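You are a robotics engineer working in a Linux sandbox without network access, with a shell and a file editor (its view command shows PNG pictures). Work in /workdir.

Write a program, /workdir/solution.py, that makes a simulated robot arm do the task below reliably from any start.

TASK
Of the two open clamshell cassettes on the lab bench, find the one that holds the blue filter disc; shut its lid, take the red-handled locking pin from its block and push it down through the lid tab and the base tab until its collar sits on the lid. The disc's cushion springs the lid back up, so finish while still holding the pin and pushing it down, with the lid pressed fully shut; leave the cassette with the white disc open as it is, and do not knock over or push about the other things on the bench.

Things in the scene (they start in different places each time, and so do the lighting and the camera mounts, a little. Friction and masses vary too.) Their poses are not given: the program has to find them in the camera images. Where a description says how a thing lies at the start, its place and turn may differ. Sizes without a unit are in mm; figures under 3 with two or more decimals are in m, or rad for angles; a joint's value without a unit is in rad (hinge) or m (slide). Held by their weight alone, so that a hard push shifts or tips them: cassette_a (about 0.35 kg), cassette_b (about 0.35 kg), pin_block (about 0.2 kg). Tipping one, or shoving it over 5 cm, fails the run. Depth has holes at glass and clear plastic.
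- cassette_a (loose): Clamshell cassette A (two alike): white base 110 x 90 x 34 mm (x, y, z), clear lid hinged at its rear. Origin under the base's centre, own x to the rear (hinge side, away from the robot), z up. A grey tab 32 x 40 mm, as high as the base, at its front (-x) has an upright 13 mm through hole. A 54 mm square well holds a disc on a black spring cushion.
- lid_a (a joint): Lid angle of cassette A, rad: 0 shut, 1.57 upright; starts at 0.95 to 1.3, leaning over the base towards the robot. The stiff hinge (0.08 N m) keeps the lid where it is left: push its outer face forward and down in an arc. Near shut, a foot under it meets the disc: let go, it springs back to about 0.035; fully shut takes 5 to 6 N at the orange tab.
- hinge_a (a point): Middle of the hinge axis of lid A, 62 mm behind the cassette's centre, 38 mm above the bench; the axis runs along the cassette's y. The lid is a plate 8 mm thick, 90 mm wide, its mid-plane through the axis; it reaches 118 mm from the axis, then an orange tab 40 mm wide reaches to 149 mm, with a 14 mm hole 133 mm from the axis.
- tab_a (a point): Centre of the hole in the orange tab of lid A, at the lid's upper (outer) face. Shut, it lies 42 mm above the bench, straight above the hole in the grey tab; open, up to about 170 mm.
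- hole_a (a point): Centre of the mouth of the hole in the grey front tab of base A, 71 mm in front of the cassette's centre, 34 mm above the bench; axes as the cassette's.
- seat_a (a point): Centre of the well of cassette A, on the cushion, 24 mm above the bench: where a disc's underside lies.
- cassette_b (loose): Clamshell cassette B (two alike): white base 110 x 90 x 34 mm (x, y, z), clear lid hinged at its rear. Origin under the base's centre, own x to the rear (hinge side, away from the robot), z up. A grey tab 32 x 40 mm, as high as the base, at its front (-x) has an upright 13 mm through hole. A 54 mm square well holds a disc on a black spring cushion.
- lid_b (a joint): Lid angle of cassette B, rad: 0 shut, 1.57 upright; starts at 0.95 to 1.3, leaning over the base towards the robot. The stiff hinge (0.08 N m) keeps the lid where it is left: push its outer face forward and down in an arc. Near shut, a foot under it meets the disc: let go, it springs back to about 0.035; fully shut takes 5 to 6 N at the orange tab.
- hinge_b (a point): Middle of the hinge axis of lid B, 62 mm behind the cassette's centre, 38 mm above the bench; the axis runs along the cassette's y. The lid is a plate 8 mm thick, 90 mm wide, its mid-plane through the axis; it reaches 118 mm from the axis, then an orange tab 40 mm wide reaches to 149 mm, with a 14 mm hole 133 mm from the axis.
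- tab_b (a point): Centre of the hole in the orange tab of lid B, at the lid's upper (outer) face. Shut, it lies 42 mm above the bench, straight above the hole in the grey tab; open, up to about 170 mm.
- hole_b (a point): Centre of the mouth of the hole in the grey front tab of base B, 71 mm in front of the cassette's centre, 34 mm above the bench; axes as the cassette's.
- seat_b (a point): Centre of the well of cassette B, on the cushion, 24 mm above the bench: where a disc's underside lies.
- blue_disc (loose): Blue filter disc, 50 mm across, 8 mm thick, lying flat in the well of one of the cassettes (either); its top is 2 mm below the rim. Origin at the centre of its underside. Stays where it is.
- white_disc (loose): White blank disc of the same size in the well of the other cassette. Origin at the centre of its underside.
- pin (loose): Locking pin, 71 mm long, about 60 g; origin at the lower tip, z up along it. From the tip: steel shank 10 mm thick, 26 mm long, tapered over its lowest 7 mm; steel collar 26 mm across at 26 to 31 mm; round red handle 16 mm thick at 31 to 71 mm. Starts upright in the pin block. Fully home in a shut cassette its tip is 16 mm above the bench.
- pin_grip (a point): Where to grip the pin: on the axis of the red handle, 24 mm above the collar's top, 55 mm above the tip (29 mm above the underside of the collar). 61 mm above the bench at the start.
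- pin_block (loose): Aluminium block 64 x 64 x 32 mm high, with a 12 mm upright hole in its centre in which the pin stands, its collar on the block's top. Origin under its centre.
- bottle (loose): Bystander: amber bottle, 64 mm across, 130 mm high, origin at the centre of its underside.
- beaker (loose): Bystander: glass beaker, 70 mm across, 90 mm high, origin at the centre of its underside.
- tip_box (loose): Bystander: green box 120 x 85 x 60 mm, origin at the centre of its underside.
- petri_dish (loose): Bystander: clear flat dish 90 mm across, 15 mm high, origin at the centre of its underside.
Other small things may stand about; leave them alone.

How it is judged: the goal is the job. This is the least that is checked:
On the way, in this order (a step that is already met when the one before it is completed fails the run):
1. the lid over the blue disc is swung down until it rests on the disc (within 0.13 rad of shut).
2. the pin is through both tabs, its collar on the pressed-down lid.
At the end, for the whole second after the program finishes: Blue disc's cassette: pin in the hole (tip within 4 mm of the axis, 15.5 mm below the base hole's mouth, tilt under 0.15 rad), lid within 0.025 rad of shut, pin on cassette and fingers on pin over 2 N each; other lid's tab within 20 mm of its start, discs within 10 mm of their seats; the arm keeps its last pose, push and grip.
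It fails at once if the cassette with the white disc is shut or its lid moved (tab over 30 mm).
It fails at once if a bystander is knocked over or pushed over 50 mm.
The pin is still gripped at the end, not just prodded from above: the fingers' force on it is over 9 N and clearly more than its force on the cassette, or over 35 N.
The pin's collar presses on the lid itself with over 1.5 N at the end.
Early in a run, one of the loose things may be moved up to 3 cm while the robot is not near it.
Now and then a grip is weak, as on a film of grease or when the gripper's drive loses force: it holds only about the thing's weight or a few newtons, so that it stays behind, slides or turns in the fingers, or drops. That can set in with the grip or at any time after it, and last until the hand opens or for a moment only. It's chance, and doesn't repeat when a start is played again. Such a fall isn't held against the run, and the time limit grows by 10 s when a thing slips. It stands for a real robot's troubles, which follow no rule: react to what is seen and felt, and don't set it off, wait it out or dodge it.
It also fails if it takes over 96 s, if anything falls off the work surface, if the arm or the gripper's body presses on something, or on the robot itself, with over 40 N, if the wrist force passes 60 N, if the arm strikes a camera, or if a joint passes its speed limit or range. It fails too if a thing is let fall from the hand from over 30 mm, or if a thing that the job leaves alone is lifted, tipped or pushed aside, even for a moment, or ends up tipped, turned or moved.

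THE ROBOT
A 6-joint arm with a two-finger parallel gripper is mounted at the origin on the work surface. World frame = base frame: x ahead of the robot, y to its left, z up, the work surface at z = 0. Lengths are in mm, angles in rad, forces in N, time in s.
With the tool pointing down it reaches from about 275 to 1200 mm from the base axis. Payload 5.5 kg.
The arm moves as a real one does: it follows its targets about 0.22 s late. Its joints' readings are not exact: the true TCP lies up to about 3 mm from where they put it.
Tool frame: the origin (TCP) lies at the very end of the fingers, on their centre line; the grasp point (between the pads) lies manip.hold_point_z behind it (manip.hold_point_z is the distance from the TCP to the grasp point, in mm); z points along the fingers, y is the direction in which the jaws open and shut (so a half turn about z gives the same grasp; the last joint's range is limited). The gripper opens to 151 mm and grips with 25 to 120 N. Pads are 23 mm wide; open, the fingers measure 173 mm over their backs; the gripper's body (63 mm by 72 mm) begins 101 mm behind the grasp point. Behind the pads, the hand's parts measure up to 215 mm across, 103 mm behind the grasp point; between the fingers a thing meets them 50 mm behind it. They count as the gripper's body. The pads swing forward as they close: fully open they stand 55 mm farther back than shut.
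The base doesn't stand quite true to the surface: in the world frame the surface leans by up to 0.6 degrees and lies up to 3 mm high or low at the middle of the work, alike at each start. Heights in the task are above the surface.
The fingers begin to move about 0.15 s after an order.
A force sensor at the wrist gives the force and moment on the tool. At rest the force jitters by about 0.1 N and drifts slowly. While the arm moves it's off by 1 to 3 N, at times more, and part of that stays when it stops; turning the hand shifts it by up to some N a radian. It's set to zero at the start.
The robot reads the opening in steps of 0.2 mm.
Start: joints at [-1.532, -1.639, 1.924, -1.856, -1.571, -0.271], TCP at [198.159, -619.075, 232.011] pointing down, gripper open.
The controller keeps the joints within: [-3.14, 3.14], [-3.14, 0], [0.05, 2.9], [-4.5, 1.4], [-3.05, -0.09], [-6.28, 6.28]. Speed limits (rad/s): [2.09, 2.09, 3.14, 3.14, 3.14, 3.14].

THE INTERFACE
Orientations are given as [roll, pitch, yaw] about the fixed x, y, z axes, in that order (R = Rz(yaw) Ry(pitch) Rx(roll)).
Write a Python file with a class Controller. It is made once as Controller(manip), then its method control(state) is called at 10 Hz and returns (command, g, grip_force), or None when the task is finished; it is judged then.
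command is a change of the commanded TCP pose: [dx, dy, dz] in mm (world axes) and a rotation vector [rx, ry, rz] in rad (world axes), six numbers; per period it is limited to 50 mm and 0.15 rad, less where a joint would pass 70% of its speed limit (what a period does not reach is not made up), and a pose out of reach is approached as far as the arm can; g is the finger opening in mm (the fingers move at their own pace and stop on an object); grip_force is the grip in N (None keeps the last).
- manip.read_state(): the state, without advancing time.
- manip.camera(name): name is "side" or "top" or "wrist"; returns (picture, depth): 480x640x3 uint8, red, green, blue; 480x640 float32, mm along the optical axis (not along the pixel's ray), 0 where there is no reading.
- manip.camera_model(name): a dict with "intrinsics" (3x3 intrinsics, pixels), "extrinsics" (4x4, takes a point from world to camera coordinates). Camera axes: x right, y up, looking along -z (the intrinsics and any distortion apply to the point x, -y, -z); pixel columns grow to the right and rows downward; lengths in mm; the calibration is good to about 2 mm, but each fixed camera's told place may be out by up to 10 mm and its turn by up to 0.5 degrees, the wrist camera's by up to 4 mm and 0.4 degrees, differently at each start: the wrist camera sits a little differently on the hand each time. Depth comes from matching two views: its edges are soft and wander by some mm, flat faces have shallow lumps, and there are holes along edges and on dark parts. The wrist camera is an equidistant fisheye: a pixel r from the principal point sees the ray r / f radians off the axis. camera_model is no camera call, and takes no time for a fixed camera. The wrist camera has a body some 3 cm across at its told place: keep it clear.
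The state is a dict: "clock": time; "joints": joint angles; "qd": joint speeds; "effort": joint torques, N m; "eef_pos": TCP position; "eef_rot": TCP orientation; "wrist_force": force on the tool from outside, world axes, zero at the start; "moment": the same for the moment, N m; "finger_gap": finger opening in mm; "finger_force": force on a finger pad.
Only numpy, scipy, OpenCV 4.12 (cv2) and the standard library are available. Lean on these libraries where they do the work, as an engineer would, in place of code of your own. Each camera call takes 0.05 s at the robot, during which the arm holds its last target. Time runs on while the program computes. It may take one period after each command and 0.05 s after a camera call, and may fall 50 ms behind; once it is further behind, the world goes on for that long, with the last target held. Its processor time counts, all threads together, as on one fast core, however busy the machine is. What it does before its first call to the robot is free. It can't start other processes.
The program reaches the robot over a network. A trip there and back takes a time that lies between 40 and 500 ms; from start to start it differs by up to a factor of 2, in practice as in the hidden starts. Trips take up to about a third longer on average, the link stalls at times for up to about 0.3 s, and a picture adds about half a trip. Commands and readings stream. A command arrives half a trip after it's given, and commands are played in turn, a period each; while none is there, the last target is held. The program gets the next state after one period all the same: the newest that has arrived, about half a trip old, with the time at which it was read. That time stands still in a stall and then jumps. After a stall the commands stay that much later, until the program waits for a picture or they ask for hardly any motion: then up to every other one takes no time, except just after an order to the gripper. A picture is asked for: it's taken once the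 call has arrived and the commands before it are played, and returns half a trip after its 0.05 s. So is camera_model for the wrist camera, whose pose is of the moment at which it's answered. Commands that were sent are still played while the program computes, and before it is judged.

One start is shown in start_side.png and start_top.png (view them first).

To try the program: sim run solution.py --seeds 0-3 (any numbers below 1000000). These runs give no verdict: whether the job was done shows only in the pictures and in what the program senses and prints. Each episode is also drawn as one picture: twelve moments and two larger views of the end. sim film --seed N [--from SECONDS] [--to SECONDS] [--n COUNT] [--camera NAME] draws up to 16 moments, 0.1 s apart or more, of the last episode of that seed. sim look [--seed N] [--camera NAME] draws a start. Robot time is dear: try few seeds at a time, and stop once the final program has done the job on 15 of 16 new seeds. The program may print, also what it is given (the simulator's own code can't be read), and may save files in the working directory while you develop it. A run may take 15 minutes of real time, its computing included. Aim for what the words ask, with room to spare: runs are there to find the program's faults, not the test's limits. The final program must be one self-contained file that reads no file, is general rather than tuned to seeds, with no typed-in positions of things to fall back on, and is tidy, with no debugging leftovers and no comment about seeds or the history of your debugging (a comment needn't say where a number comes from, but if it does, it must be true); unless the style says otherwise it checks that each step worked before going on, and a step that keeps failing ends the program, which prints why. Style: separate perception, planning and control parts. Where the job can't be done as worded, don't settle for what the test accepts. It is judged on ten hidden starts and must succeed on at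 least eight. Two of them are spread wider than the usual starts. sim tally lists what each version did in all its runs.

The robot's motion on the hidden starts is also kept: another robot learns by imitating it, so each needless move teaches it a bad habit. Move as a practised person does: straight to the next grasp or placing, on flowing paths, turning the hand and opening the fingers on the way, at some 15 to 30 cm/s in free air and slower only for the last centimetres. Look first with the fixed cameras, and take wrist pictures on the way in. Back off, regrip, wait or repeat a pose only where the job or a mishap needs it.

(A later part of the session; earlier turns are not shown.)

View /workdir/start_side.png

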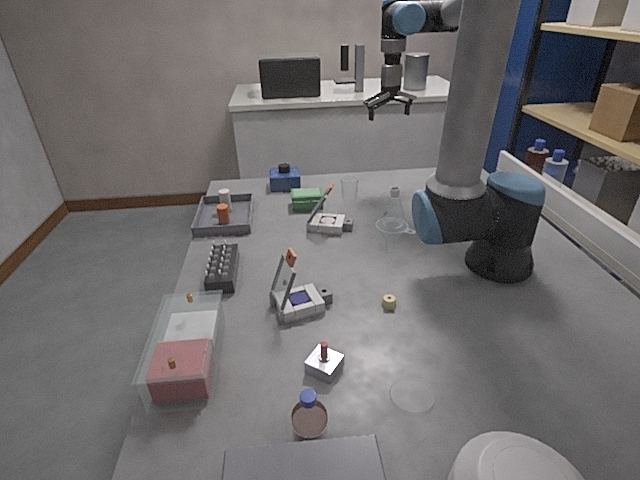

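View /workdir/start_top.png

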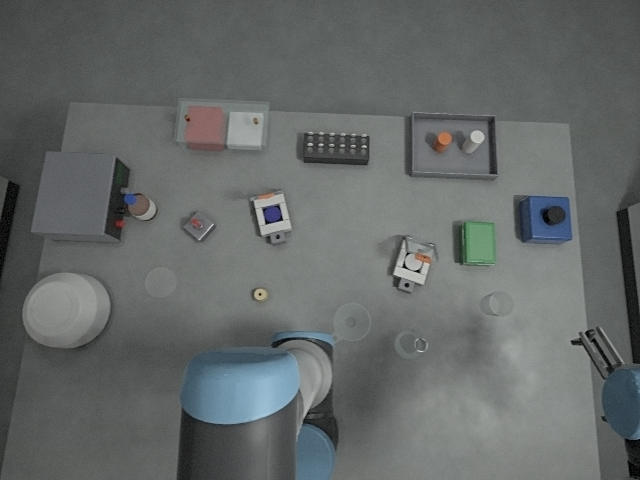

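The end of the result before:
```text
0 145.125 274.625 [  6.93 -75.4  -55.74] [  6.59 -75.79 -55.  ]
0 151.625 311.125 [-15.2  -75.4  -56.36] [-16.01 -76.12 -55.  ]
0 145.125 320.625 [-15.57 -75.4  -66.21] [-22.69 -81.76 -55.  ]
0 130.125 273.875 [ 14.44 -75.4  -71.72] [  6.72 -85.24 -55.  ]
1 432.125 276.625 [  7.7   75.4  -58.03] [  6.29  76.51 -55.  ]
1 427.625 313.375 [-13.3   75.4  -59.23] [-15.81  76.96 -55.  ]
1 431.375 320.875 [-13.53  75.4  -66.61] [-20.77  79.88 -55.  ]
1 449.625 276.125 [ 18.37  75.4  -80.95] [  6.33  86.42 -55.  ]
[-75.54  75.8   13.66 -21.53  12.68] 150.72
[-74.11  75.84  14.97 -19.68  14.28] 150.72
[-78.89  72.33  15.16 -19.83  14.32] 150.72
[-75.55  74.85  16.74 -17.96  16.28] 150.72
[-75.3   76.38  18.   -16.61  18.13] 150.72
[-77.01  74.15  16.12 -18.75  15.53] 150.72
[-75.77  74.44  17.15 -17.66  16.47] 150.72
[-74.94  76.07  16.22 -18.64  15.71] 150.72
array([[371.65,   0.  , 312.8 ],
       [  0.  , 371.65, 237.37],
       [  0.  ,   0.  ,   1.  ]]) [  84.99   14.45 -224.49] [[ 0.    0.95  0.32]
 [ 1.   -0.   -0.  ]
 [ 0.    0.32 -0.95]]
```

```bash
cd /workdir; cat > solution.py <<'E'
"""Shut the cassette that holds the blue disc and lock it with the pin.

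Lengths are in mm, angles in rad, forces in N.  The file has three parts:
perception (pictures -> poses), planning (poses -> paths) and control
(paths -> commands, with a check after every step).
"""
from dataclasses import dataclass, replace

import cv2
import numpy as np
from scipy import ndimage
from scipy.spatial.transform import Rotation, Slerp

cv2.setNumThreads(1)

PERIOD = 0.1
UP = np.array([0.0, 0.0, 1.0])

# Cassette, in its own frame.
BASE_TOP = 34.0
HINGE_X, HINGE_Z = 62.0, 38.0
HOLE_X = -71.0
LID_HALF_THICKNESS = 4.0
LID_HOLE_RADIUS = 133.0
LID_REST_ANGLE = 0.035
LID_TOP_SHUT = 42.0

# Pin, along its axis from the tip.
PIN_COLLAR = 26.0
PIN_HANDLE = 31.0
PIN_LENGTH = 71.0
PIN_GRIP = 55.0
HANDLE_RADIUS = 8.0
COLLAR_RADIUS = 13.0
BLOCK_TOP = 32.0

# Hand, in the tool frame.
PAD_HALF_WIDTH = 11.5
FINGER_THICKNESS = 10.5
FINGER_LINK = 80.0


class Failure(Exception):
    """A step that cannot be completed; the text says why."""


def unit(v):
    return v / np.linalg.norm(v)


def yaw_matrix(yaw):
    return Rotation.from_euler("z", yaw).as_matrix()


def pad_setback(gap):
    """How far behind the TCP the fingertips stand at an opening."""
    return FINGER_LINK - np.sqrt(FINGER_LINK ** 2 - (gap / 2 + 0.6) ** 2)


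@dataclass
class Cassette:
    origin: np.ndarray
    yaw: float
    score: float = 0.0
    lid_angle: float = np.nan

    def to_world(self, local):
        return self.origin + np.asarray(local, float) @ yaw_matrix(self.yaw).T

    def on_lid(self, radius, angle, across=0.0):
        """Points of the lid's outer face."""
        c, s = np.cos(angle), np.sin(angle)
        x = HINGE_X - radius * c + LID_HALF_THICKNESS * s
        z = HINGE_Z + radius * s + LID_HALF_THICKNESS * c
        return self.to_world(np.stack(np.broadcast_arrays(x, across, z), -1))


# ---------------------------------------------------------------- perception

class Lens:
    """Mapping between pixels and rays in camera axes."""

    def __init__(self, intrinsics, fisheye):
        self.focal = np.diag(intrinsics)[:2]
        self.centre = intrinsics[:2, 2]
        self.fisheye = fisheye
        rows, cols = np.mgrid[:480, :640]
        self.pixel_rays = self.rays(np.dstack([cols, rows])).astype(np.float32)

    def rays(self, pixels):
        """Rays scaled to unit depth."""
        p = (pixels - self.centre) / self.focal
        if self.fisheye:
            r = np.linalg.norm(p, axis=-1, keepdims=True) + 1e-9
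            p = p * np.tan(r) / r
        return np.stack([p[..., 0], -p[..., 1], -np.ones(p.shape[:-1])], -1)

    def project(self, points):
        x, y, z = points[..., 0], -points[..., 1], -points[..., 2]
        if self.fisheye:
            r = np.hypot(x, y) + 1e-9
            scale = np.arctan2(r, z) / r
        else:
            scale = 1 / np.maximum(z, 1.0)
        return np.stack([x * scale, y * scale], -1) * self.focal + self.centre


def sample(image, pixels):
    """Bilinear samples of an image at an array of (column, row)."""
    grid = pixels.reshape(-1, pixels.shape[-2], 2).astype(np.float32)
    values = cv2.remap(image, grid, None, cv2.INTER_LINEAR)
    return values.reshape(pixels.shape[:-1] + image.shape[2:])


class View:
    """A picture with its camera pose and the bench plane seen in it."""

    def __init__(self, picture, depth, lens, rot, origin):
        self.picture = picture.astype(np.float32)
        self.depth, self.lens, self.rot, self.origin = depth, lens, rot, origin
        self.valid = depth > 0
        self.points = ((lens.pixel_rays * depth[..., None]).reshape(-1, 3) @ rot.T.astype(np.float32)
                       + origin.astype(np.float32)).reshape(480, 640, 3)
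        self.plane = self._fit_bench()
        self.height = self.points[..., 2] - self.bench_z(self.points)

    def _fit_bench(self):
        p = self.points[::5, ::5][self.valid[::5, ::5]].astype(float)
        p = p[np.abs(p[:, 2]) < 30]
        if len(p) < 300:
            raise Failure("a camera does not see the bench")
        distance = np.linalg.norm(p - self.origin, axis=1)
        p = p[distance < 1.5 * np.median(distance)]
        basis = np.c_[p[:, :2], np.ones(len(p))]
        plane = np.array([0.0, 0.0, np.median(p[:, 2])])
        for band in (12.0, 7.0, 5.0):
            near = np.abs(p[:, 2] - basis @ plane) < band
            plane = np.linalg.lstsq(basis[near], p[near, 2], rcond=None)[0]
        return plane

    def bench_z(self, p):
        a, b, c = map(float, self.plane)
        return a * p[..., 0] + b * p[..., 1] + c

    def above_bench(self, xy, height=0.0):
        xy = np.asarray(xy, float)[..., :2]
        return np.concatenate([xy, (self.bench_z(xy) + height)[..., None]], -1)

    def project(self, points):
        return self.lens.project((points - self.origin) @ self.rot)

    def at_height(self, pixels, height):
        """Where the pixels' rays pass a height above the bench."""
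        rays = self.lens.rays(np.asarray(pixels, float)) @ self.rot.T
        fall = rays[..., 2] - rays[..., :2] @ self.plane[:2]
        reach = (self.bench_z(self.origin) + height - self.origin[2]) / fall
        return self.origin + rays * reach[..., None]

    def colour_mask(self, name):
        hue, saturation, value = cv2.split(cv2.cvtColor(self.picture, cv2.COLOR_RGB2HSV))
        middle, spread, least = {"red": (357, 13, 0.33), "orange": (22, 12, 0.33),
                                 "blue": (240, 25, 0.25)}[name]
        return ((np.abs((hue - middle + 180) % 360 - 180) < spread)
                & (saturation > least) & (value > 35))


def grid(*axes):
    return np.stack(np.meshgrid(*axes, indexing="ij"), -1)


def span(half, step):
    return np.arange(-round(half / step), round(half / step) + 1) * float(step)


def calibrate_wrist(picture, gap, lens, rot, origin):
    """The wrist camera's true place on the hand, from the outline of the open fingers."""
    inner, tip, w = gap / 2, -pad_setback(gap), PAD_HALF_WIDTH
    outer = inner + FINGER_THICKNESS
    edges = [((-9, inner, tip), (9, inner, tip), (0, 0, 1)),
             ((-w, inner, tip - 2), (-w, inner, tip - 9), (-1, 0, 0)),
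             ((w, inner + 4, tip), (w, outer - 1, tip), (0, 0, 1)),
             ((w, outer, tip - 3), (w, outer, tip - 16), (0, 1, 0))]
    points, normals = [], []
    for side in (np.array([1, 1, 1]), np.array([1, -1, 1])):
        for a, b, outward in edges:
            line = np.linspace(a, b, 6) * side
            pixels = lens.project((line - origin) @ rot)
            along = unit(pixels[-1] - pixels[0])
            normal = np.array([-along[1], along[0]])
            away = lens.project((line[0] + side * outward - origin) @ rot) - pixels[0]
            points.append(line)
            normals.append(np.tile(normal * np.sign(normal @ away), (6, 1)))
    points, normals = np.vstack(points), np.vstack(normals)
    grey = cv2.GaussianBlur(picture.astype(np.float32).mean(2), (0, 0), 0.8)
    for half, step in ((7.0, 1.0), (1.0, 0.2)):
        places = origin + grid(*[span(half, step)] * 3).reshape(-1, 3)
        pixels = lens.project((points - places[:, None]) @ rot)
        light, dark = sample(grey, pixels + normals), sample(grey, pixels - normals)
        origin = places[np.argmax(((light - dark) / (np.abs(light - dark) + 40)).sum(1))]
    return origin


def footprint_template(yaw, cell):
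    """+1 on the top of a base and its tab, -1 on a band round them."""
    p = grid(span(104, cell), span(104, cell)) @ yaw_matrix(yaw)[:2, :2]
    x, y = p[..., 0], np.abs(p[..., 1])
    outside = np.minimum(np.maximum(np.abs(x) - 55, y - 45), np.maximum(np.abs(x + 71) - 16, y - 20))
    weight = np.clip(-2 * outside / cell, -1, 1) * np.clip((12 - np.abs(outside)) / cell, 0, 1)
    weight[outside < -12] = 0.2
    weight[(x > 50) | ((x < -50) & (x > -60) & (y < 16))] = 0
    return (weight / np.abs(weight).sum()).astype(np.float32)


def match_cassette(view, centre, reach, yaws, cell):
    """Match of the footprint to the depth picture: places, best scores and best yaws."""
    border = len(span(104, cell)) // 2
    xy = centre[:2] + grid(span(reach[0] + border * cell, cell), span(reach[1] + border * cell, cell))
    raised = np.clip((view.height - 24) / 8, -1, 1) * (view.valid & (view.height < 54))
    plan = sample(raised.astype(np.float32), view.project(view.above_bench(xy, BASE_TOP)))
    scores = np.array([cv2.matchTemplate(plan, footprint_template(a, cell), cv2.TM_CCORR) for a in yaws])
    return xy[border:-border, border:-border], scores.max(0), yaws[scores.argmax(0)]


def locate_cassette(view, guess, reach=48.0):
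    """The cassette nearest to a guess, with its lid angle."""
    origin, yaw = guess.origin, guess.yaw
    for half, turn, cell in ((reach, span(0.42, 0.07), 3.0), (4.5, span(0.06, 0.015), 1.5)):
        xy, scores, yaws = match_cassette(view, origin, (half, half), yaw + turn, cell)
        best = np.unravel_index(scores.argmax(), scores.shape)
        origin, yaw = view.above_bench(xy[best]), yaws[best]
    cassette = Cassette(origin, yaw, float(scores[best]))
    return replace(cassette, lid_angle=measure_lid(view, cassette))


def measure_lid(view, cassette):
    """Lid angle, from the place of the orange tab in depth; NaN if it is not seen."""
    p = (view.points[view.colour_mask("orange") & view.valid] - cassette.origin) @ yaw_matrix(cassette.yaw)
    forward, up = HINGE_X - p[:, 0], p[:, 2] - HINGE_Z
    radius = np.hypot(forward, up)
    on_tab = (np.abs(p[:, 1]) < 28) & (np.abs(radius - LID_HOLE_RADIUS) < 24) & (up > -8)
    if on_tab.sum() < 4:
        return np.nan
    return float(np.median(np.arctan2(up, forward)[on_tab] - LID_HALF_THICKNESS / radius[on_tab]))


def blue_share(view, cassette):
    """Share of the well that shows blue."""
    p = grid(span(16, 2), span(16, 2), [32.0])[:, :, 0]
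    return float(sample(view.colour_mask("blue").astype(np.float32), view.project(cassette.to_world(p))).mean())


def find_blue_cassette(view):
    """Search the part of the bench ahead of the robot for the cassette with a blue disc."""
    xy, scores, yaws = match_cassette(view, np.array([620.0, 0.0]), (340, 620), span(1.2, 0.12), 5.0)
    found = []
    for _ in range(5):
        best = np.unravel_index(scores.argmax(), scores.shape)
        found.append(Cassette(view.above_bench(xy[best]), yaws[best], float(scores[best])))
        scores[np.linalg.norm(xy - xy[best], axis=-1) < 80] = -1
    found = [c for c in found if c.score > 0.4 and blue_share(view, c) > 0.15]
    return locate_cassette(view, found[0], reach=9.0) if found else None


def red_blobs(view):
    """Pixel lists of the red patches of a picture."""
    mask = cv2.morphologyEx(view.colour_mask("red").astype(np.uint8), cv2.MORPH_CLOSE, np.ones((3, 3)))
    contours, _ = cv2.findContours(mask, cv2.RETR_EXTERNAL, cv2.CHAIN_APPROX_NONE)
    return [cv2.convexHull(c) for c in contours if len(c) >= 8]


def centroid(hull):
    m = cv2.moments(hull)
    return np.array([m["m10"], m["m01"]]) / m["m00"]


def find_pin_in_block(view, near=None):
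    """Tip of the pin where a red handle stands on a top of the block's height."""
    middle = BLOCK_TOP - PIN_COLLAR + (PIN_HANDLE + PIN_LENGTH) / 2
    turn = np.linspace(0, 2 * np.pi, 24, endpoint=False)
    ring = np.c_[np.cos(turn), np.sin(turn)]
    best, best_score = None, 1.0
    for hull in red_blobs(view):
        if cv2.contourArea(hull) < 4:
            continue
        p = view.at_height(centroid(hull), middle)
        area = cv2.contourArea(hull) * (np.linalg.norm(p - view.origin) / view.lens.focal[0]) ** 2
        if not 60 < area < 1200 or (near is not None and np.linalg.norm(p[:2] - near[:2]) > 70):
            continue
        pixels = view.project(view.above_bench(p[:2] + np.array([23 * ring, 56 * ring]), BLOCK_TOP))
        top, around = sample(np.where(view.valid, view.height, np.nan), pixels)
        score = np.mean(np.abs(top - BLOCK_TOP) < 9) + np.mean(around < 18)
        if score > best_score:
            best, best_score = view.above_bench(p, BLOCK_TOP - PIN_COLLAR), score
    return best
E
cat > /tmp/t.py <<'E'
import sys;sys.path[:0]=['/tmp','/workdir']
from u import *
from solution import *
import time
def fixed(d,c):
    (im,dep),m=d[c];T=np.linalg.inv(m['extrinsics']);return View(im,dep,Lens(m['intrinsics'],False),T[:3,:3],T[:3,3])
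if __name__=='__main__':
  for f in sorted(glob.glob('data/start*')):
    d=pickle.load(open(f,'rb'))
    for c in ('top','side'):
        t=time.time();v=fixed(d,c);t1=time.time();k=find_blue_cassette(v);t2=time.time();p=find_pin_in_block(v);print(c,k,k and blue_share(v,k),p,np.diff([t,t1,t2,time.time()]))
    st=d['state'];R=Ro.from_euler('xyz',st['eef_rot']).as_matrix();K=d['wrist'][1]['intrinsics'];T=np.linalg.inv(d['wrist'][1]['extrinsics'])
    C=R.T@(T[:3,3]-st['eef_pos']);Rc=R.T@T[:3,:3];L=Lens(K,True);t=time.time()
    o=calibrate_wrist(d['wrist'][0][0],st['finger_gap'],L,Rc,C);t=time.time()-t
    v=View(*d['wrist'][0],L,T[:3,:3],st['eef_pos']+R@o);print('   cal',o-C,t,v.bench_z(np.array([200,-620.])))
E
python3 /tmp/t.py
```

```text
top Cassette(origin=array([602.  , 180.  ,   9.22]), yaw=np.float64(-0.22499999999999998), score=0.7329573631286621, lid_angle=1.199563607787601) 1.0 [ 469.98 -317.81   12.73] [0.05 0.06 0.01]
side Cassette(origin=array([606.5 , 195.  ,  -6.24]), yaw=np.float64(-0.28), score=0.6814665198326111, lid_angle=1.201674128490318) 0.9409399032592773 [ 473.52 -308.69   -4.49] [0.01 0.06 0.01]
   cal [ 3.8 -0.6  2.2] 0.016887187957763672 -6.113853201803939
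top Cassette(origin=array([611.5 , -13.5 ,   1.13]), yaw=np.float64(0.135), score=0.7162725329399109, lid_angle=1.1787741392176518) 0.999161958694458 [681.63 153.02   7.98] [0.01 0.05 0.01]
side Cassette(origin=array([605.  ,  -3.5 ,  -8.96]), yaw=np.float64(0.19), score=0.6053598523139954, lid_angle=1.149489614055659) 0.8067217469215393 [666.09 150.02  -2.11] [0.01 0.05 0.01]
   cal [ 3.4 -0.4  4. ] 0.015625 -1.9589024003949618
top Cassette(origin=array([ 490.  , -160.  ,   -1.68]), yaw=np.float64(-0.07999999999999999), score=0.7988479137420654, lid_angle=1.2548744701714012) 0.9998175501823425 [563.25 334.31   8.91] [0.01 0.05 0.01]
side Cassette(origin=array([ 496.5 , -168.5 ,   -5.29]), yaw=np.float64(0.0), score=0.420064777135849, lid_angle=1.2613401926464736) 0.17488916218280792 [567.02 312.1    0.97] [0.01 0.05 0.01]
   cal [2.8 3.2 2.8] 0.015177011489868164 -4.538817290172615
top Cassette(origin=array([610.  , -25.5 ,   6.77]), yaw=np.float64(0.06), score=0.6043499708175659, lid_angle=1.0656071474719502) 0.9949550032615662 None [0.01 0.05 0.01]
side Cassette(origin=array([613. ,  -5. ,   8.1]), yaw=np.float64(0.0), score=0.5675818920135498, lid_angle=1.0280944528582625) 0.8162034749984741 [626.84 124.74  13.37] [0.01 0.05 0.01]
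   cal [1.  0.4 4. ] 0.017597198486328125 -4.421398331385236
top Cassette(origin=array([ 500.  , -260.  ,   -3.82]), yaw=np.float64(-0.135), score=0.6197378635406494, lid_angle=0.985434451832552) 0.8163285255432129 [ 640.16 -108.69    3.36] [0.01 0.05 0.01]
side Cassette(origin=array([ 505.  , -253.5 ,   -7.54]), yaw=np.float64(0.0), score=0.5505508780479431, lid_angle=0.9906149303671739) 0.7332395911216736 [ 638.36 -110.2     0.59] [0.01 0.05 0.01]
   cal [-1.6 -0.4  0.2] 0.015012025833129883 -6.782847392215651
top Cassette(origin=array([ 610.  , -173.5 ,    1.35]), yaw=np.float64(-0.16), score=0.5861845016479492, lid_angle=0.9464668359661975) 0.9341546893119812 [541.19 280.01   6.44] [0.01 0.05 0.01]
side Cassette(origin=array([ 631.5 , -155.  ,   -0.43]), yaw=np.float64(0.585), score=0.4074554741382599, lid_angle=0.8543220576007515) 0.5154492855072021 [542.6  278.21   5.75] [0.01 0.05 0.01]
   cal [1.6 1.2 3.2] 0.015882253646850586 -6.993478016048071
top Cassette(origin=array([558.  , -38.5 , -15.16]), yaw=np.float64(-0.185), score=0.713894784450531, lid_angle=1.1177741021057126) 1.0 [ 557.41 -171.95   -9.33] [0.01 0.05 0.01]
side Cassette(origin=array([565. , -33. ,  -7.6]), yaw=np.float64(-0.19), score=0.5874667763710022, lid_angle=1.1138504950678356) 0.8893713355064392 [ 561.92 -167.57   -2.43] [0.01 0.05 0.01]
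   cal [ 0.6  0.4 -1. ] 0.014271736145019531 -4.219256485776193
top Cassette(origin=array([ 505.  , -186.5 ,    4.29]), yaw=np.float64(-0.06), score=0.6341767907142639, lid_angle=1.0954642768469938) 0.9779783487319946 None [0.01 0.05 0.01]
side Cassette(origin=array([ 506.5 , -161.5 ,    2.01]), yaw=np.float64(0.0), score=0.5209744572639465, lid_angle=1.0827586753376768) 0.7004757523536682 [479.5   63.77   7.85] [0.01 0.05 0.01]
   cal [ 1.2 -0.6  5.2] 0.015112161636352539 -6.2580757111934515
```

```bash
cd /workdir; cat > /tmp/a.py <<'E'
import sys;sys.path[:0]=['/tmp','/workdir']
from t import *
o=[];o2=[]
for f in sorted(glob.glob('data/start*')):
    d=pickle.load(open(f,'rb'));v=fixed(d,'top');p=find_pin_in_block(fixed(d,'side'));u,w=v.project(p+[0,0,40]).astype(int)
    im=d['top'][0][0][w-20:w+20,u-20:u+20];m=v.colour_mask('red')[w-20:w+20,u-20:u+20]
    h=cv2.cvtColor(im.astype('f4'),cv2.COLOR_RGB2HSV);r=im[...,0].astype(int)-im[...,1];i=np.unravel_index(r.argmax(),r.shape);print(im[i],h[i],m.sum())
    o.append(np.vstack([im[...,::-1],np.dstack([m*255]*3).astype('u1')]))
    st=d['state'];R=Ro.from_euler('xyz',st['eef_rot']).as_matrix();K=d['wrist'][1]['intrinsics'];T=np.linalg.inv(d['wrist'][1]['extrinsics'])
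    C=R.T@(T[:3,3]-st['eef_pos']);Rc=R.T@T[:3,:3];L=Lens(K,True)
    c=calibrate_wrist(d['wrist'][0][0],st['finger_gap'],L,Rc,C)
    im=cv2.resize(d['wrist'][0][0][...,::-1],None,fx=6,fy=6,interpolation=cv2.INTER_CUBIC)
    for s in (1,-1):
        P=np.array([(-11.5,75.4,-66),(-11.5,75.4,-55),(11.5,75.4,-55),(11.5,85.9,-55),(11.5,85.9,-75)])*[1,s,1]
        cv2.polylines(im,[((L.project((P-c)@Rc)+.5)*6).astype('i4')],0,(0,0,255))
    o2.append(np.hstack([im[260*6:330*6,100*6:170*6],im[260*6:330*6,415*6:485*6]]))
cv2.imwrite('/tmp/a.png',np.vstack([cv2.resize(np.hstack(o),(1680,420),interpolation=0),np.hstack(o2[:2]),np.hstack(o2[6:])]))
E
python3 /tmp/a.py
```

View /tmp/a.png

```text
[128  73  73] [  0.     0.43 128.  ] 20
[141  73  72] [  0.87   0.49 141.  ] 20
[175  95  92] [  2.17   0.47 175.  ] 24
[135  87  86] [  1.22   0.36 135.  ] 9
[135  80  79] [  1.07   0.41 135.  ] 14
[143  86  87] [358.95   0.4  143.  ] 16
[141  81  81] [  0.     0.43 141.  ] 15
[112  66  66] [  0.     0.41 112.  ] 13
```

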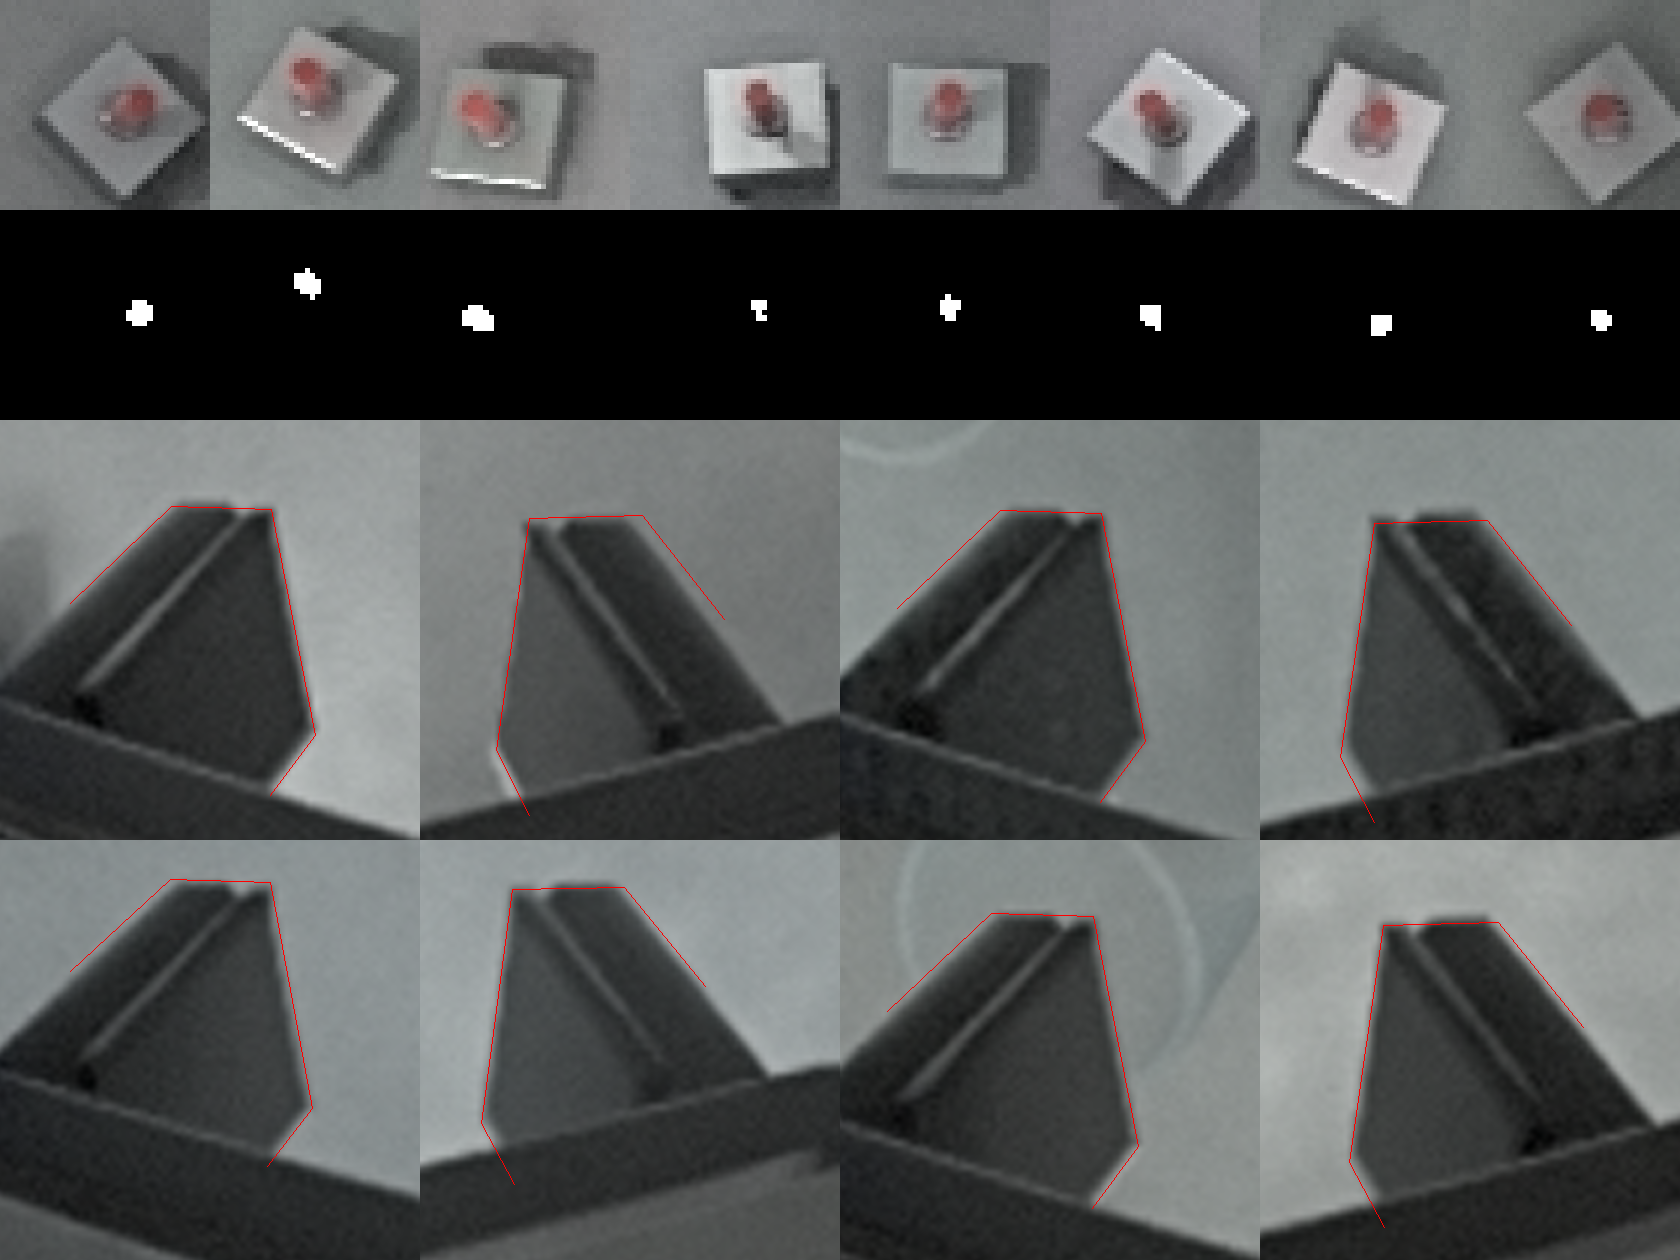

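```bash
cd /workdir; python3 - <<'E'
s=open('solution.py').read()
s=s.replace('''(0, 0, 1)),
             ((w, outer, tip - 3), (w, outer, tip - 16), (0, 1, 0))]''','''(0, 0, 1))]''').replace('"red": (357, 13, 0.33)','"red": (358, 13, 0.24)')
s+='''

# ------------------------------------------------------------------ planning

FREE_SPEED = 280.0
ACCELERATION = 600.0
TURN_SPEED = 0.9


def hand_down(yaw):
    """Tool pointing down, its camera on the side that yaw points to."""
    return Rotation.from_euler("xyz", [np.pi, 0, yaw]).as_matrix()


def rounded(corners, blend=120.0):
    """Points every millimetre along a polyline with its corners rounded off."""
    corners = np.asarray(corners, float)
    corners = corners[np.r_[True, np.linalg.norm(np.diff(corners, axis=0), axis=1) > 0.01]]
    lengths = np.linalg.norm(np.diff(corners, axis=0), axis=1)
    room = lengths / 2
    if len(room) > 1:
        room[[0, -1]] *= 1.9
    t = np.linspace(0, 1, 30)[:, None]
    pieces = [corners[:1]]
    for i in range(1, len(corners) - 1):
        before = corners[i] + unit(corners[i - 1] - corners[i]) * min(blend, room[i - 1])
        after = corners[i] + unit(corners[i + 1] - corners[i]) * min(blend, room[i])
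        pieces.append((1 - t) ** 2 * before + 2 * t * (1 - t) * corners[i] + t ** 2 * after)
    points = np.vstack(pieces + [corners[-1:]])
    s = arc_length(points)
    even = np.linspace(0, s[-1], max(int(s[-1]) + 1, 9))
    return np.stack([np.interp(even, s, axis) for axis in points.T], -1)


def arc_length(points):
    return np.r_[0, np.cumsum(np.linalg.norm(np.diff(points, axis=0), axis=1))]


def turned(start, goal, count, begin=0.0, end=1.0):
    """Orientations that turn smoothly over a part of a path."""
    t = np.clip((np.linspace(0, 1, count) - begin) / (end - begin), 0, 1)
    return Slerp([0, 1], Rotation.from_matrix([start, goal]))(t * t * (3 - 2 * t))


def timed(points, rots, limit):
    """One pose a period along a path, within the speed and acceleration limits."""
    ds = np.maximum(np.diff(arc_length(points)), 1e-4)
    heading = np.diff(points, axis=0) / ds[:, None]
    bend = np.r_[0, np.linalg.norm(np.diff(heading, axis=0), axis=1) / ds[1:], 0]
    bend = ndimage.uniform_filter1d(bend, 7)
    turn = np.r_[0, (rots[1:] * rots[:-1].inv()).magnitude() / ds]
    speed = np.minimum(limit, np.sqrt(1.5 * ACCELERATION / np.maximum(bend, 1e-6)))
    speed = np.minimum(speed, TURN_SPEED / (turn + 1e-9))
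    speed[[0, -1]] = 0
    for i in range(len(ds)):
        speed[i + 1] = min(speed[i + 1], np.sqrt(speed[i] ** 2 + 2 * ACCELERATION * ds[i]))
    for i in reversed(range(len(ds))):
        speed[i] = min(speed[i], np.sqrt(speed[i + 1] ** 2 + 2 * ACCELERATION * ds[i]))
    times = np.r_[0, np.cumsum(2 * ds / (speed[1:] + speed[:-1]))]
    ticks = np.linspace(0, times[-1], int(np.ceil(times[-1] / PERIOD)) + 1)[1:]
    positions = np.stack([np.interp(ticks, times, axis) for axis in points.T], -1)
    return list(zip(positions, Slerp(times, rots)(ticks).as_matrix()))


def plan_move(pos, rot, corners, goal_rot, speed=FREE_SPEED, end_speed=None, turn=(0.0, 1.0)):
    """A flowing move through corners; its last centimetres are at end_speed if that is given."""
    points = rounded([pos, *corners])
    s = arc_length(points)
    limit = np.full(len(s), speed)
    if end_speed:
        limit[s > s[-1] - 12] = end_speed
    return timed(points, turned(rot, goal_rot, len(points), *turn), limit)


def plan_lid_sweep(pos, rot, cassette):
    """Come down behind the lid and take it round its arc with the shut fingertips."""
    radius = 112.0
    behind = yaw_matrix(cassette.yaw) @ [PAD_HALF_WIDTH, 0, 0]
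    start = cassette.lid_angle + 0.22
    arc = cassette.on_lid(radius, np.linspace(start, 0.02, 14)) + behind
    points = rounded([pos, arc[0] + 3.0 * behind + 55 * UP, arc[0] + 1.5 * behind + 4 * UP, *arc[1:]])
    s = arc_length(points)
    limit = np.interp(s[-1] - s, [8, 30, radius * start, radius * start + 30], [35, 130, 150, FREE_SPEED])
    return timed(points, turned(rot, hand_down(cassette.yaw), len(points), 0.0, 0.3), limit)


# ------------------------------------------------------------------- control

class Arm:
    """Turns planned poses into commands; its methods are generators of commands."""

    def __init__(self, state):
        self.state = state
        self.pos, self.rot = self.measured_pose()
        self.gap, self.grip = state["finger_gap"], 25.0

    def measured_pose(self):
        return np.array(self.state["eef_pos"]), Rotation.from_euler("xyz", self.state["eef_rot"]).as_matrix()

    def step(self, pos, rot):
        command = np.r_[pos - self.pos, Rotation.from_matrix(rot @ self.rot.T).as_rotvec()]
        self.pos, self.rot = pos, rot
        yield command, self.gap, self.grip

    def hold(self, periods):
        for _ in range(periods):
            yield from self.step(self.pos, self.rot)

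    def follow(self, poses):
        for pos, rot in poses:
            yield from self.step(pos, rot)

    def move(self, corners, rot=None, **options):
        yield from self.follow(plan_move(self.pos, self.rot, corners, self.rot if rot is None else rot, **options))


class Cameras:
    """Takes pictures and gives them their poses."""

    def __init__(self, manip, arm):
        self.manip, self.arm = manip, arm
        picture, _ = manip.camera("wrist")
        model = manip.camera_model("wrist")
        pose = np.linalg.inv(model["extrinsics"])
        pos, rot = arm.measured_pose()
        self.lens = Lens(model["intrinsics"], fisheye=True)
        self.mount_rot = rot.T @ pose[:3, :3]
        self.mount_pos = calibrate_wrist(picture, arm.state["finger_gap"], self.lens, self.mount_rot,
                                         rot.T @ (pose[:3, 3] - pos))

    def fixed(self, name):
        model = self.manip.camera_model(name)
        pose = np.linalg.inv(model["extrinsics"])
        return View(*self.manip.camera(name), Lens(model["intrinsics"], fisheye=False), pose[:3, :3], pose[:3, 3])

    def wrist(self):
        picture, depth = self.manip.camera("wrist")
        self.arm.state = self.manip.read_state()
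        pos, rot = self.arm.measured_pose()
        return View(picture, depth, self.lens, rot @ self.mount_rot, pos + rot @ self.mount_pos)
'''
open('solution.py','w').write(s)
E
cat > explore_tail.py <<'E'

import pickle,os,time
np.set_printoptions(precision=2,suppress=True,linewidth=170)
class Controller:
    def __init__(s,m):
        s.m=m;s.arm=None;s.g=s.run();s.log=[];s.views=[];s.tag=''
    def control(s,st):
        if s.arm is None: s.arm=Arm(st)
        s.arm.state=st
        s.log.append((s.tag,st,s.arm.pos.copy()))
        c=next(s.g,None)
        if c is None: pickle.dump((s.log,s.views,s.cam.mount_pos,s.cam.mount_rot,s.m.camera_model('wrist')['intrinsics']),open('/workdir/data/ex_%d.pkl'%int(s.c0.origin[1]),'wb'))
        return c
    def look(s,tag,n=4):
        s.tag='hold';yield from s.arm.hold(n)
        v=s.cam.wrist();s.views.append((tag,v.picture.astype('u1'),v.depth,v.rot,v.origin,s.arm.state));print(tag,s.arm.state['clock'],s.arm.state['eef_pos']-s.arm.pos,s.arm.state['finger_gap']);s.tag='after '+tag
        return v
    def run(s):
        a=s.arm;s.cam=Cameras(s.m,a);top=s.cam.fixed('top');c=s.c0=find_blue_cassette(top);p=find_pin_in_block(top);print(c,p,s.cam.mount_pos)
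        a.gap=0;R=hand_down(c.yaw)
        g=c.to_world([0,-70,250]);yield from a.move([g],R)
        v=yield from s.look('cas');c=locate_cassette(v,c);print(c)
        yield from a.follow(plan_lid_sweep(a.pos,a.rot,c));s.tag='lid';yield from a.hold(8)
        R=a.rot
        yield from a.move([a.pos+[0,0,70]]);v=yield from s.look('shut');print(locate_cassette(v,c))
        a.gap=44;h=p+[0,0,115]
        yield from a.move([np.r_[a.pos[:2],250],np.r_[h[:2],250],h])
        v=yield from s.look('pin');p=find_pin_in_block(v,p);print(p,measure_lid(v,c))
        yield from a.move([p+[0,0,85],p+[0,0,38]],end_speed=60);v=yield from s.look('around')
        a.gap=0;a.grip=50;s.tag='grip';yield from a.hold(10);v=yield from s.look('gripped',0)
        hole=c.to_world([HOLE_X,0,42]);h=hole+[0,0,38+40]
        yield from a.move([a.pos+[0,0,50]]);v=yield from s.look('lifted')
        yield from a.move([np.r_[a.pos[:2],280],np.r_[h[:2],280],h]);v=yield from s.look('hole')
        yield from a.move([a.pos-[0,0,25]]);v=yield from s.look('hole2')
E
cat solution.py explore_tail.py > ex.py; sim run ex.py --seeds 2-3
```

```text
seed 2: ran (27.24 s, 0.12 s of it while the program computed)
  peaks (forces smoothed over 0.04 s; joint_speed as a share of its limit): {'wrist_N': 8.16, 'joint_speed': 0.29}
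  printed:
    Cassette(origin=array([603.5, 180. ,   9.2]), yaw=np.float64(-0.22499999999999998), score=0.722240149974823, lid_angle=1.1889622398626414) [ 468.47 -316.32   12.67] [  88.39   13.85 -221.89]
    cas 5.6833 [-0.07 -0.15  0.  ] -0.0
    Cassette(origin=array([596.  , 180.  ,  -2.65]), yaw=np.float64(-0.265), score=0.4816618263721466, lid_angle=1.2110885382042793)
    shut 10.7417 [ 0.01 -0.01 -0.09] 0.0
    Cassette(origin=array([590.  , 183.  ,  -2.37]), yaw=np.float64(-0.265), score=0.3438601493835449, lid_angle=0.037194727412839315)
    pin 14.7667 [-0.01  0.02  0.11] 43.968
    [ 456.91 -314.52    1.48] nan
    around 16.5833 [-0.01 -0.01  0.09] 43.968
    gripped 18.0917 [ 0.01 -0.03  0.03] 15.935999999999998
    lifted 19.7 [-0.   -0.02 -0.05] 0.0
    hole 24.05 [-0.01 -0.01  0.1 ] 0.0
    hole2 25.475 [-0.02 -0.01  0.05] 0.0
seed 3: ran (23.0 s, 0.11 s of it while the program computed)
  peaks (forces smoothed over 0.04 s; joint_speed as a share of its limit): {'wrist_N': 7.12, 'joint_speed': 0.25}
  printed:
    Cassette(origin=array([610.  , -27.  ,   6.65]), yaw=np.float64(0.03), score=0.6409569382667542, lid_angle=1.062712225826079) [628.88 112.99  12.13] [  85.39   14.64 -219.87]
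    cas 4.775 [-0.11 -0.13 -0.  ] 0.0
    Cassette(origin=array([617.5 , -19.5 ,  -0.45]), yaw=np.float64(0.045), score=0.48621854186058044, lid_angle=1.0337984048576803)
    shut 9.6083 [-0.   -0.01 -0.14] -0.0
    Cassette(origin=array([610.  , -19.5 ,  -1.21]), yaw=np.float64(0.03), score=0.34238719940185547, lid_angle=0.03428219208593089)
    pin 12.325 [-0.02 -0.01  0.14] 43.968
    [625.16 121.39   4.06] 0.0093953655952057
    around 14.0417 [-0.03  0.01  0.09] 43.968
    gripped 15.4667 [ 0.4  -0.06  0.37] 13.248000000000001
    lifted 16.8833 [-0.06 -0.   -0.19] 13.248000000000001
    hole 20.0083 [-0.08  0.02  0.06] 13.248000000000001
    hole2 21.325 [-0.07  0.02  0.03] 13.248000000000001
seed 2 drawn, picture: /workdir/pics/film_10_2.png
seed 3 drawn, picture: /workdir/pics/film_10_3.png
2 run
```

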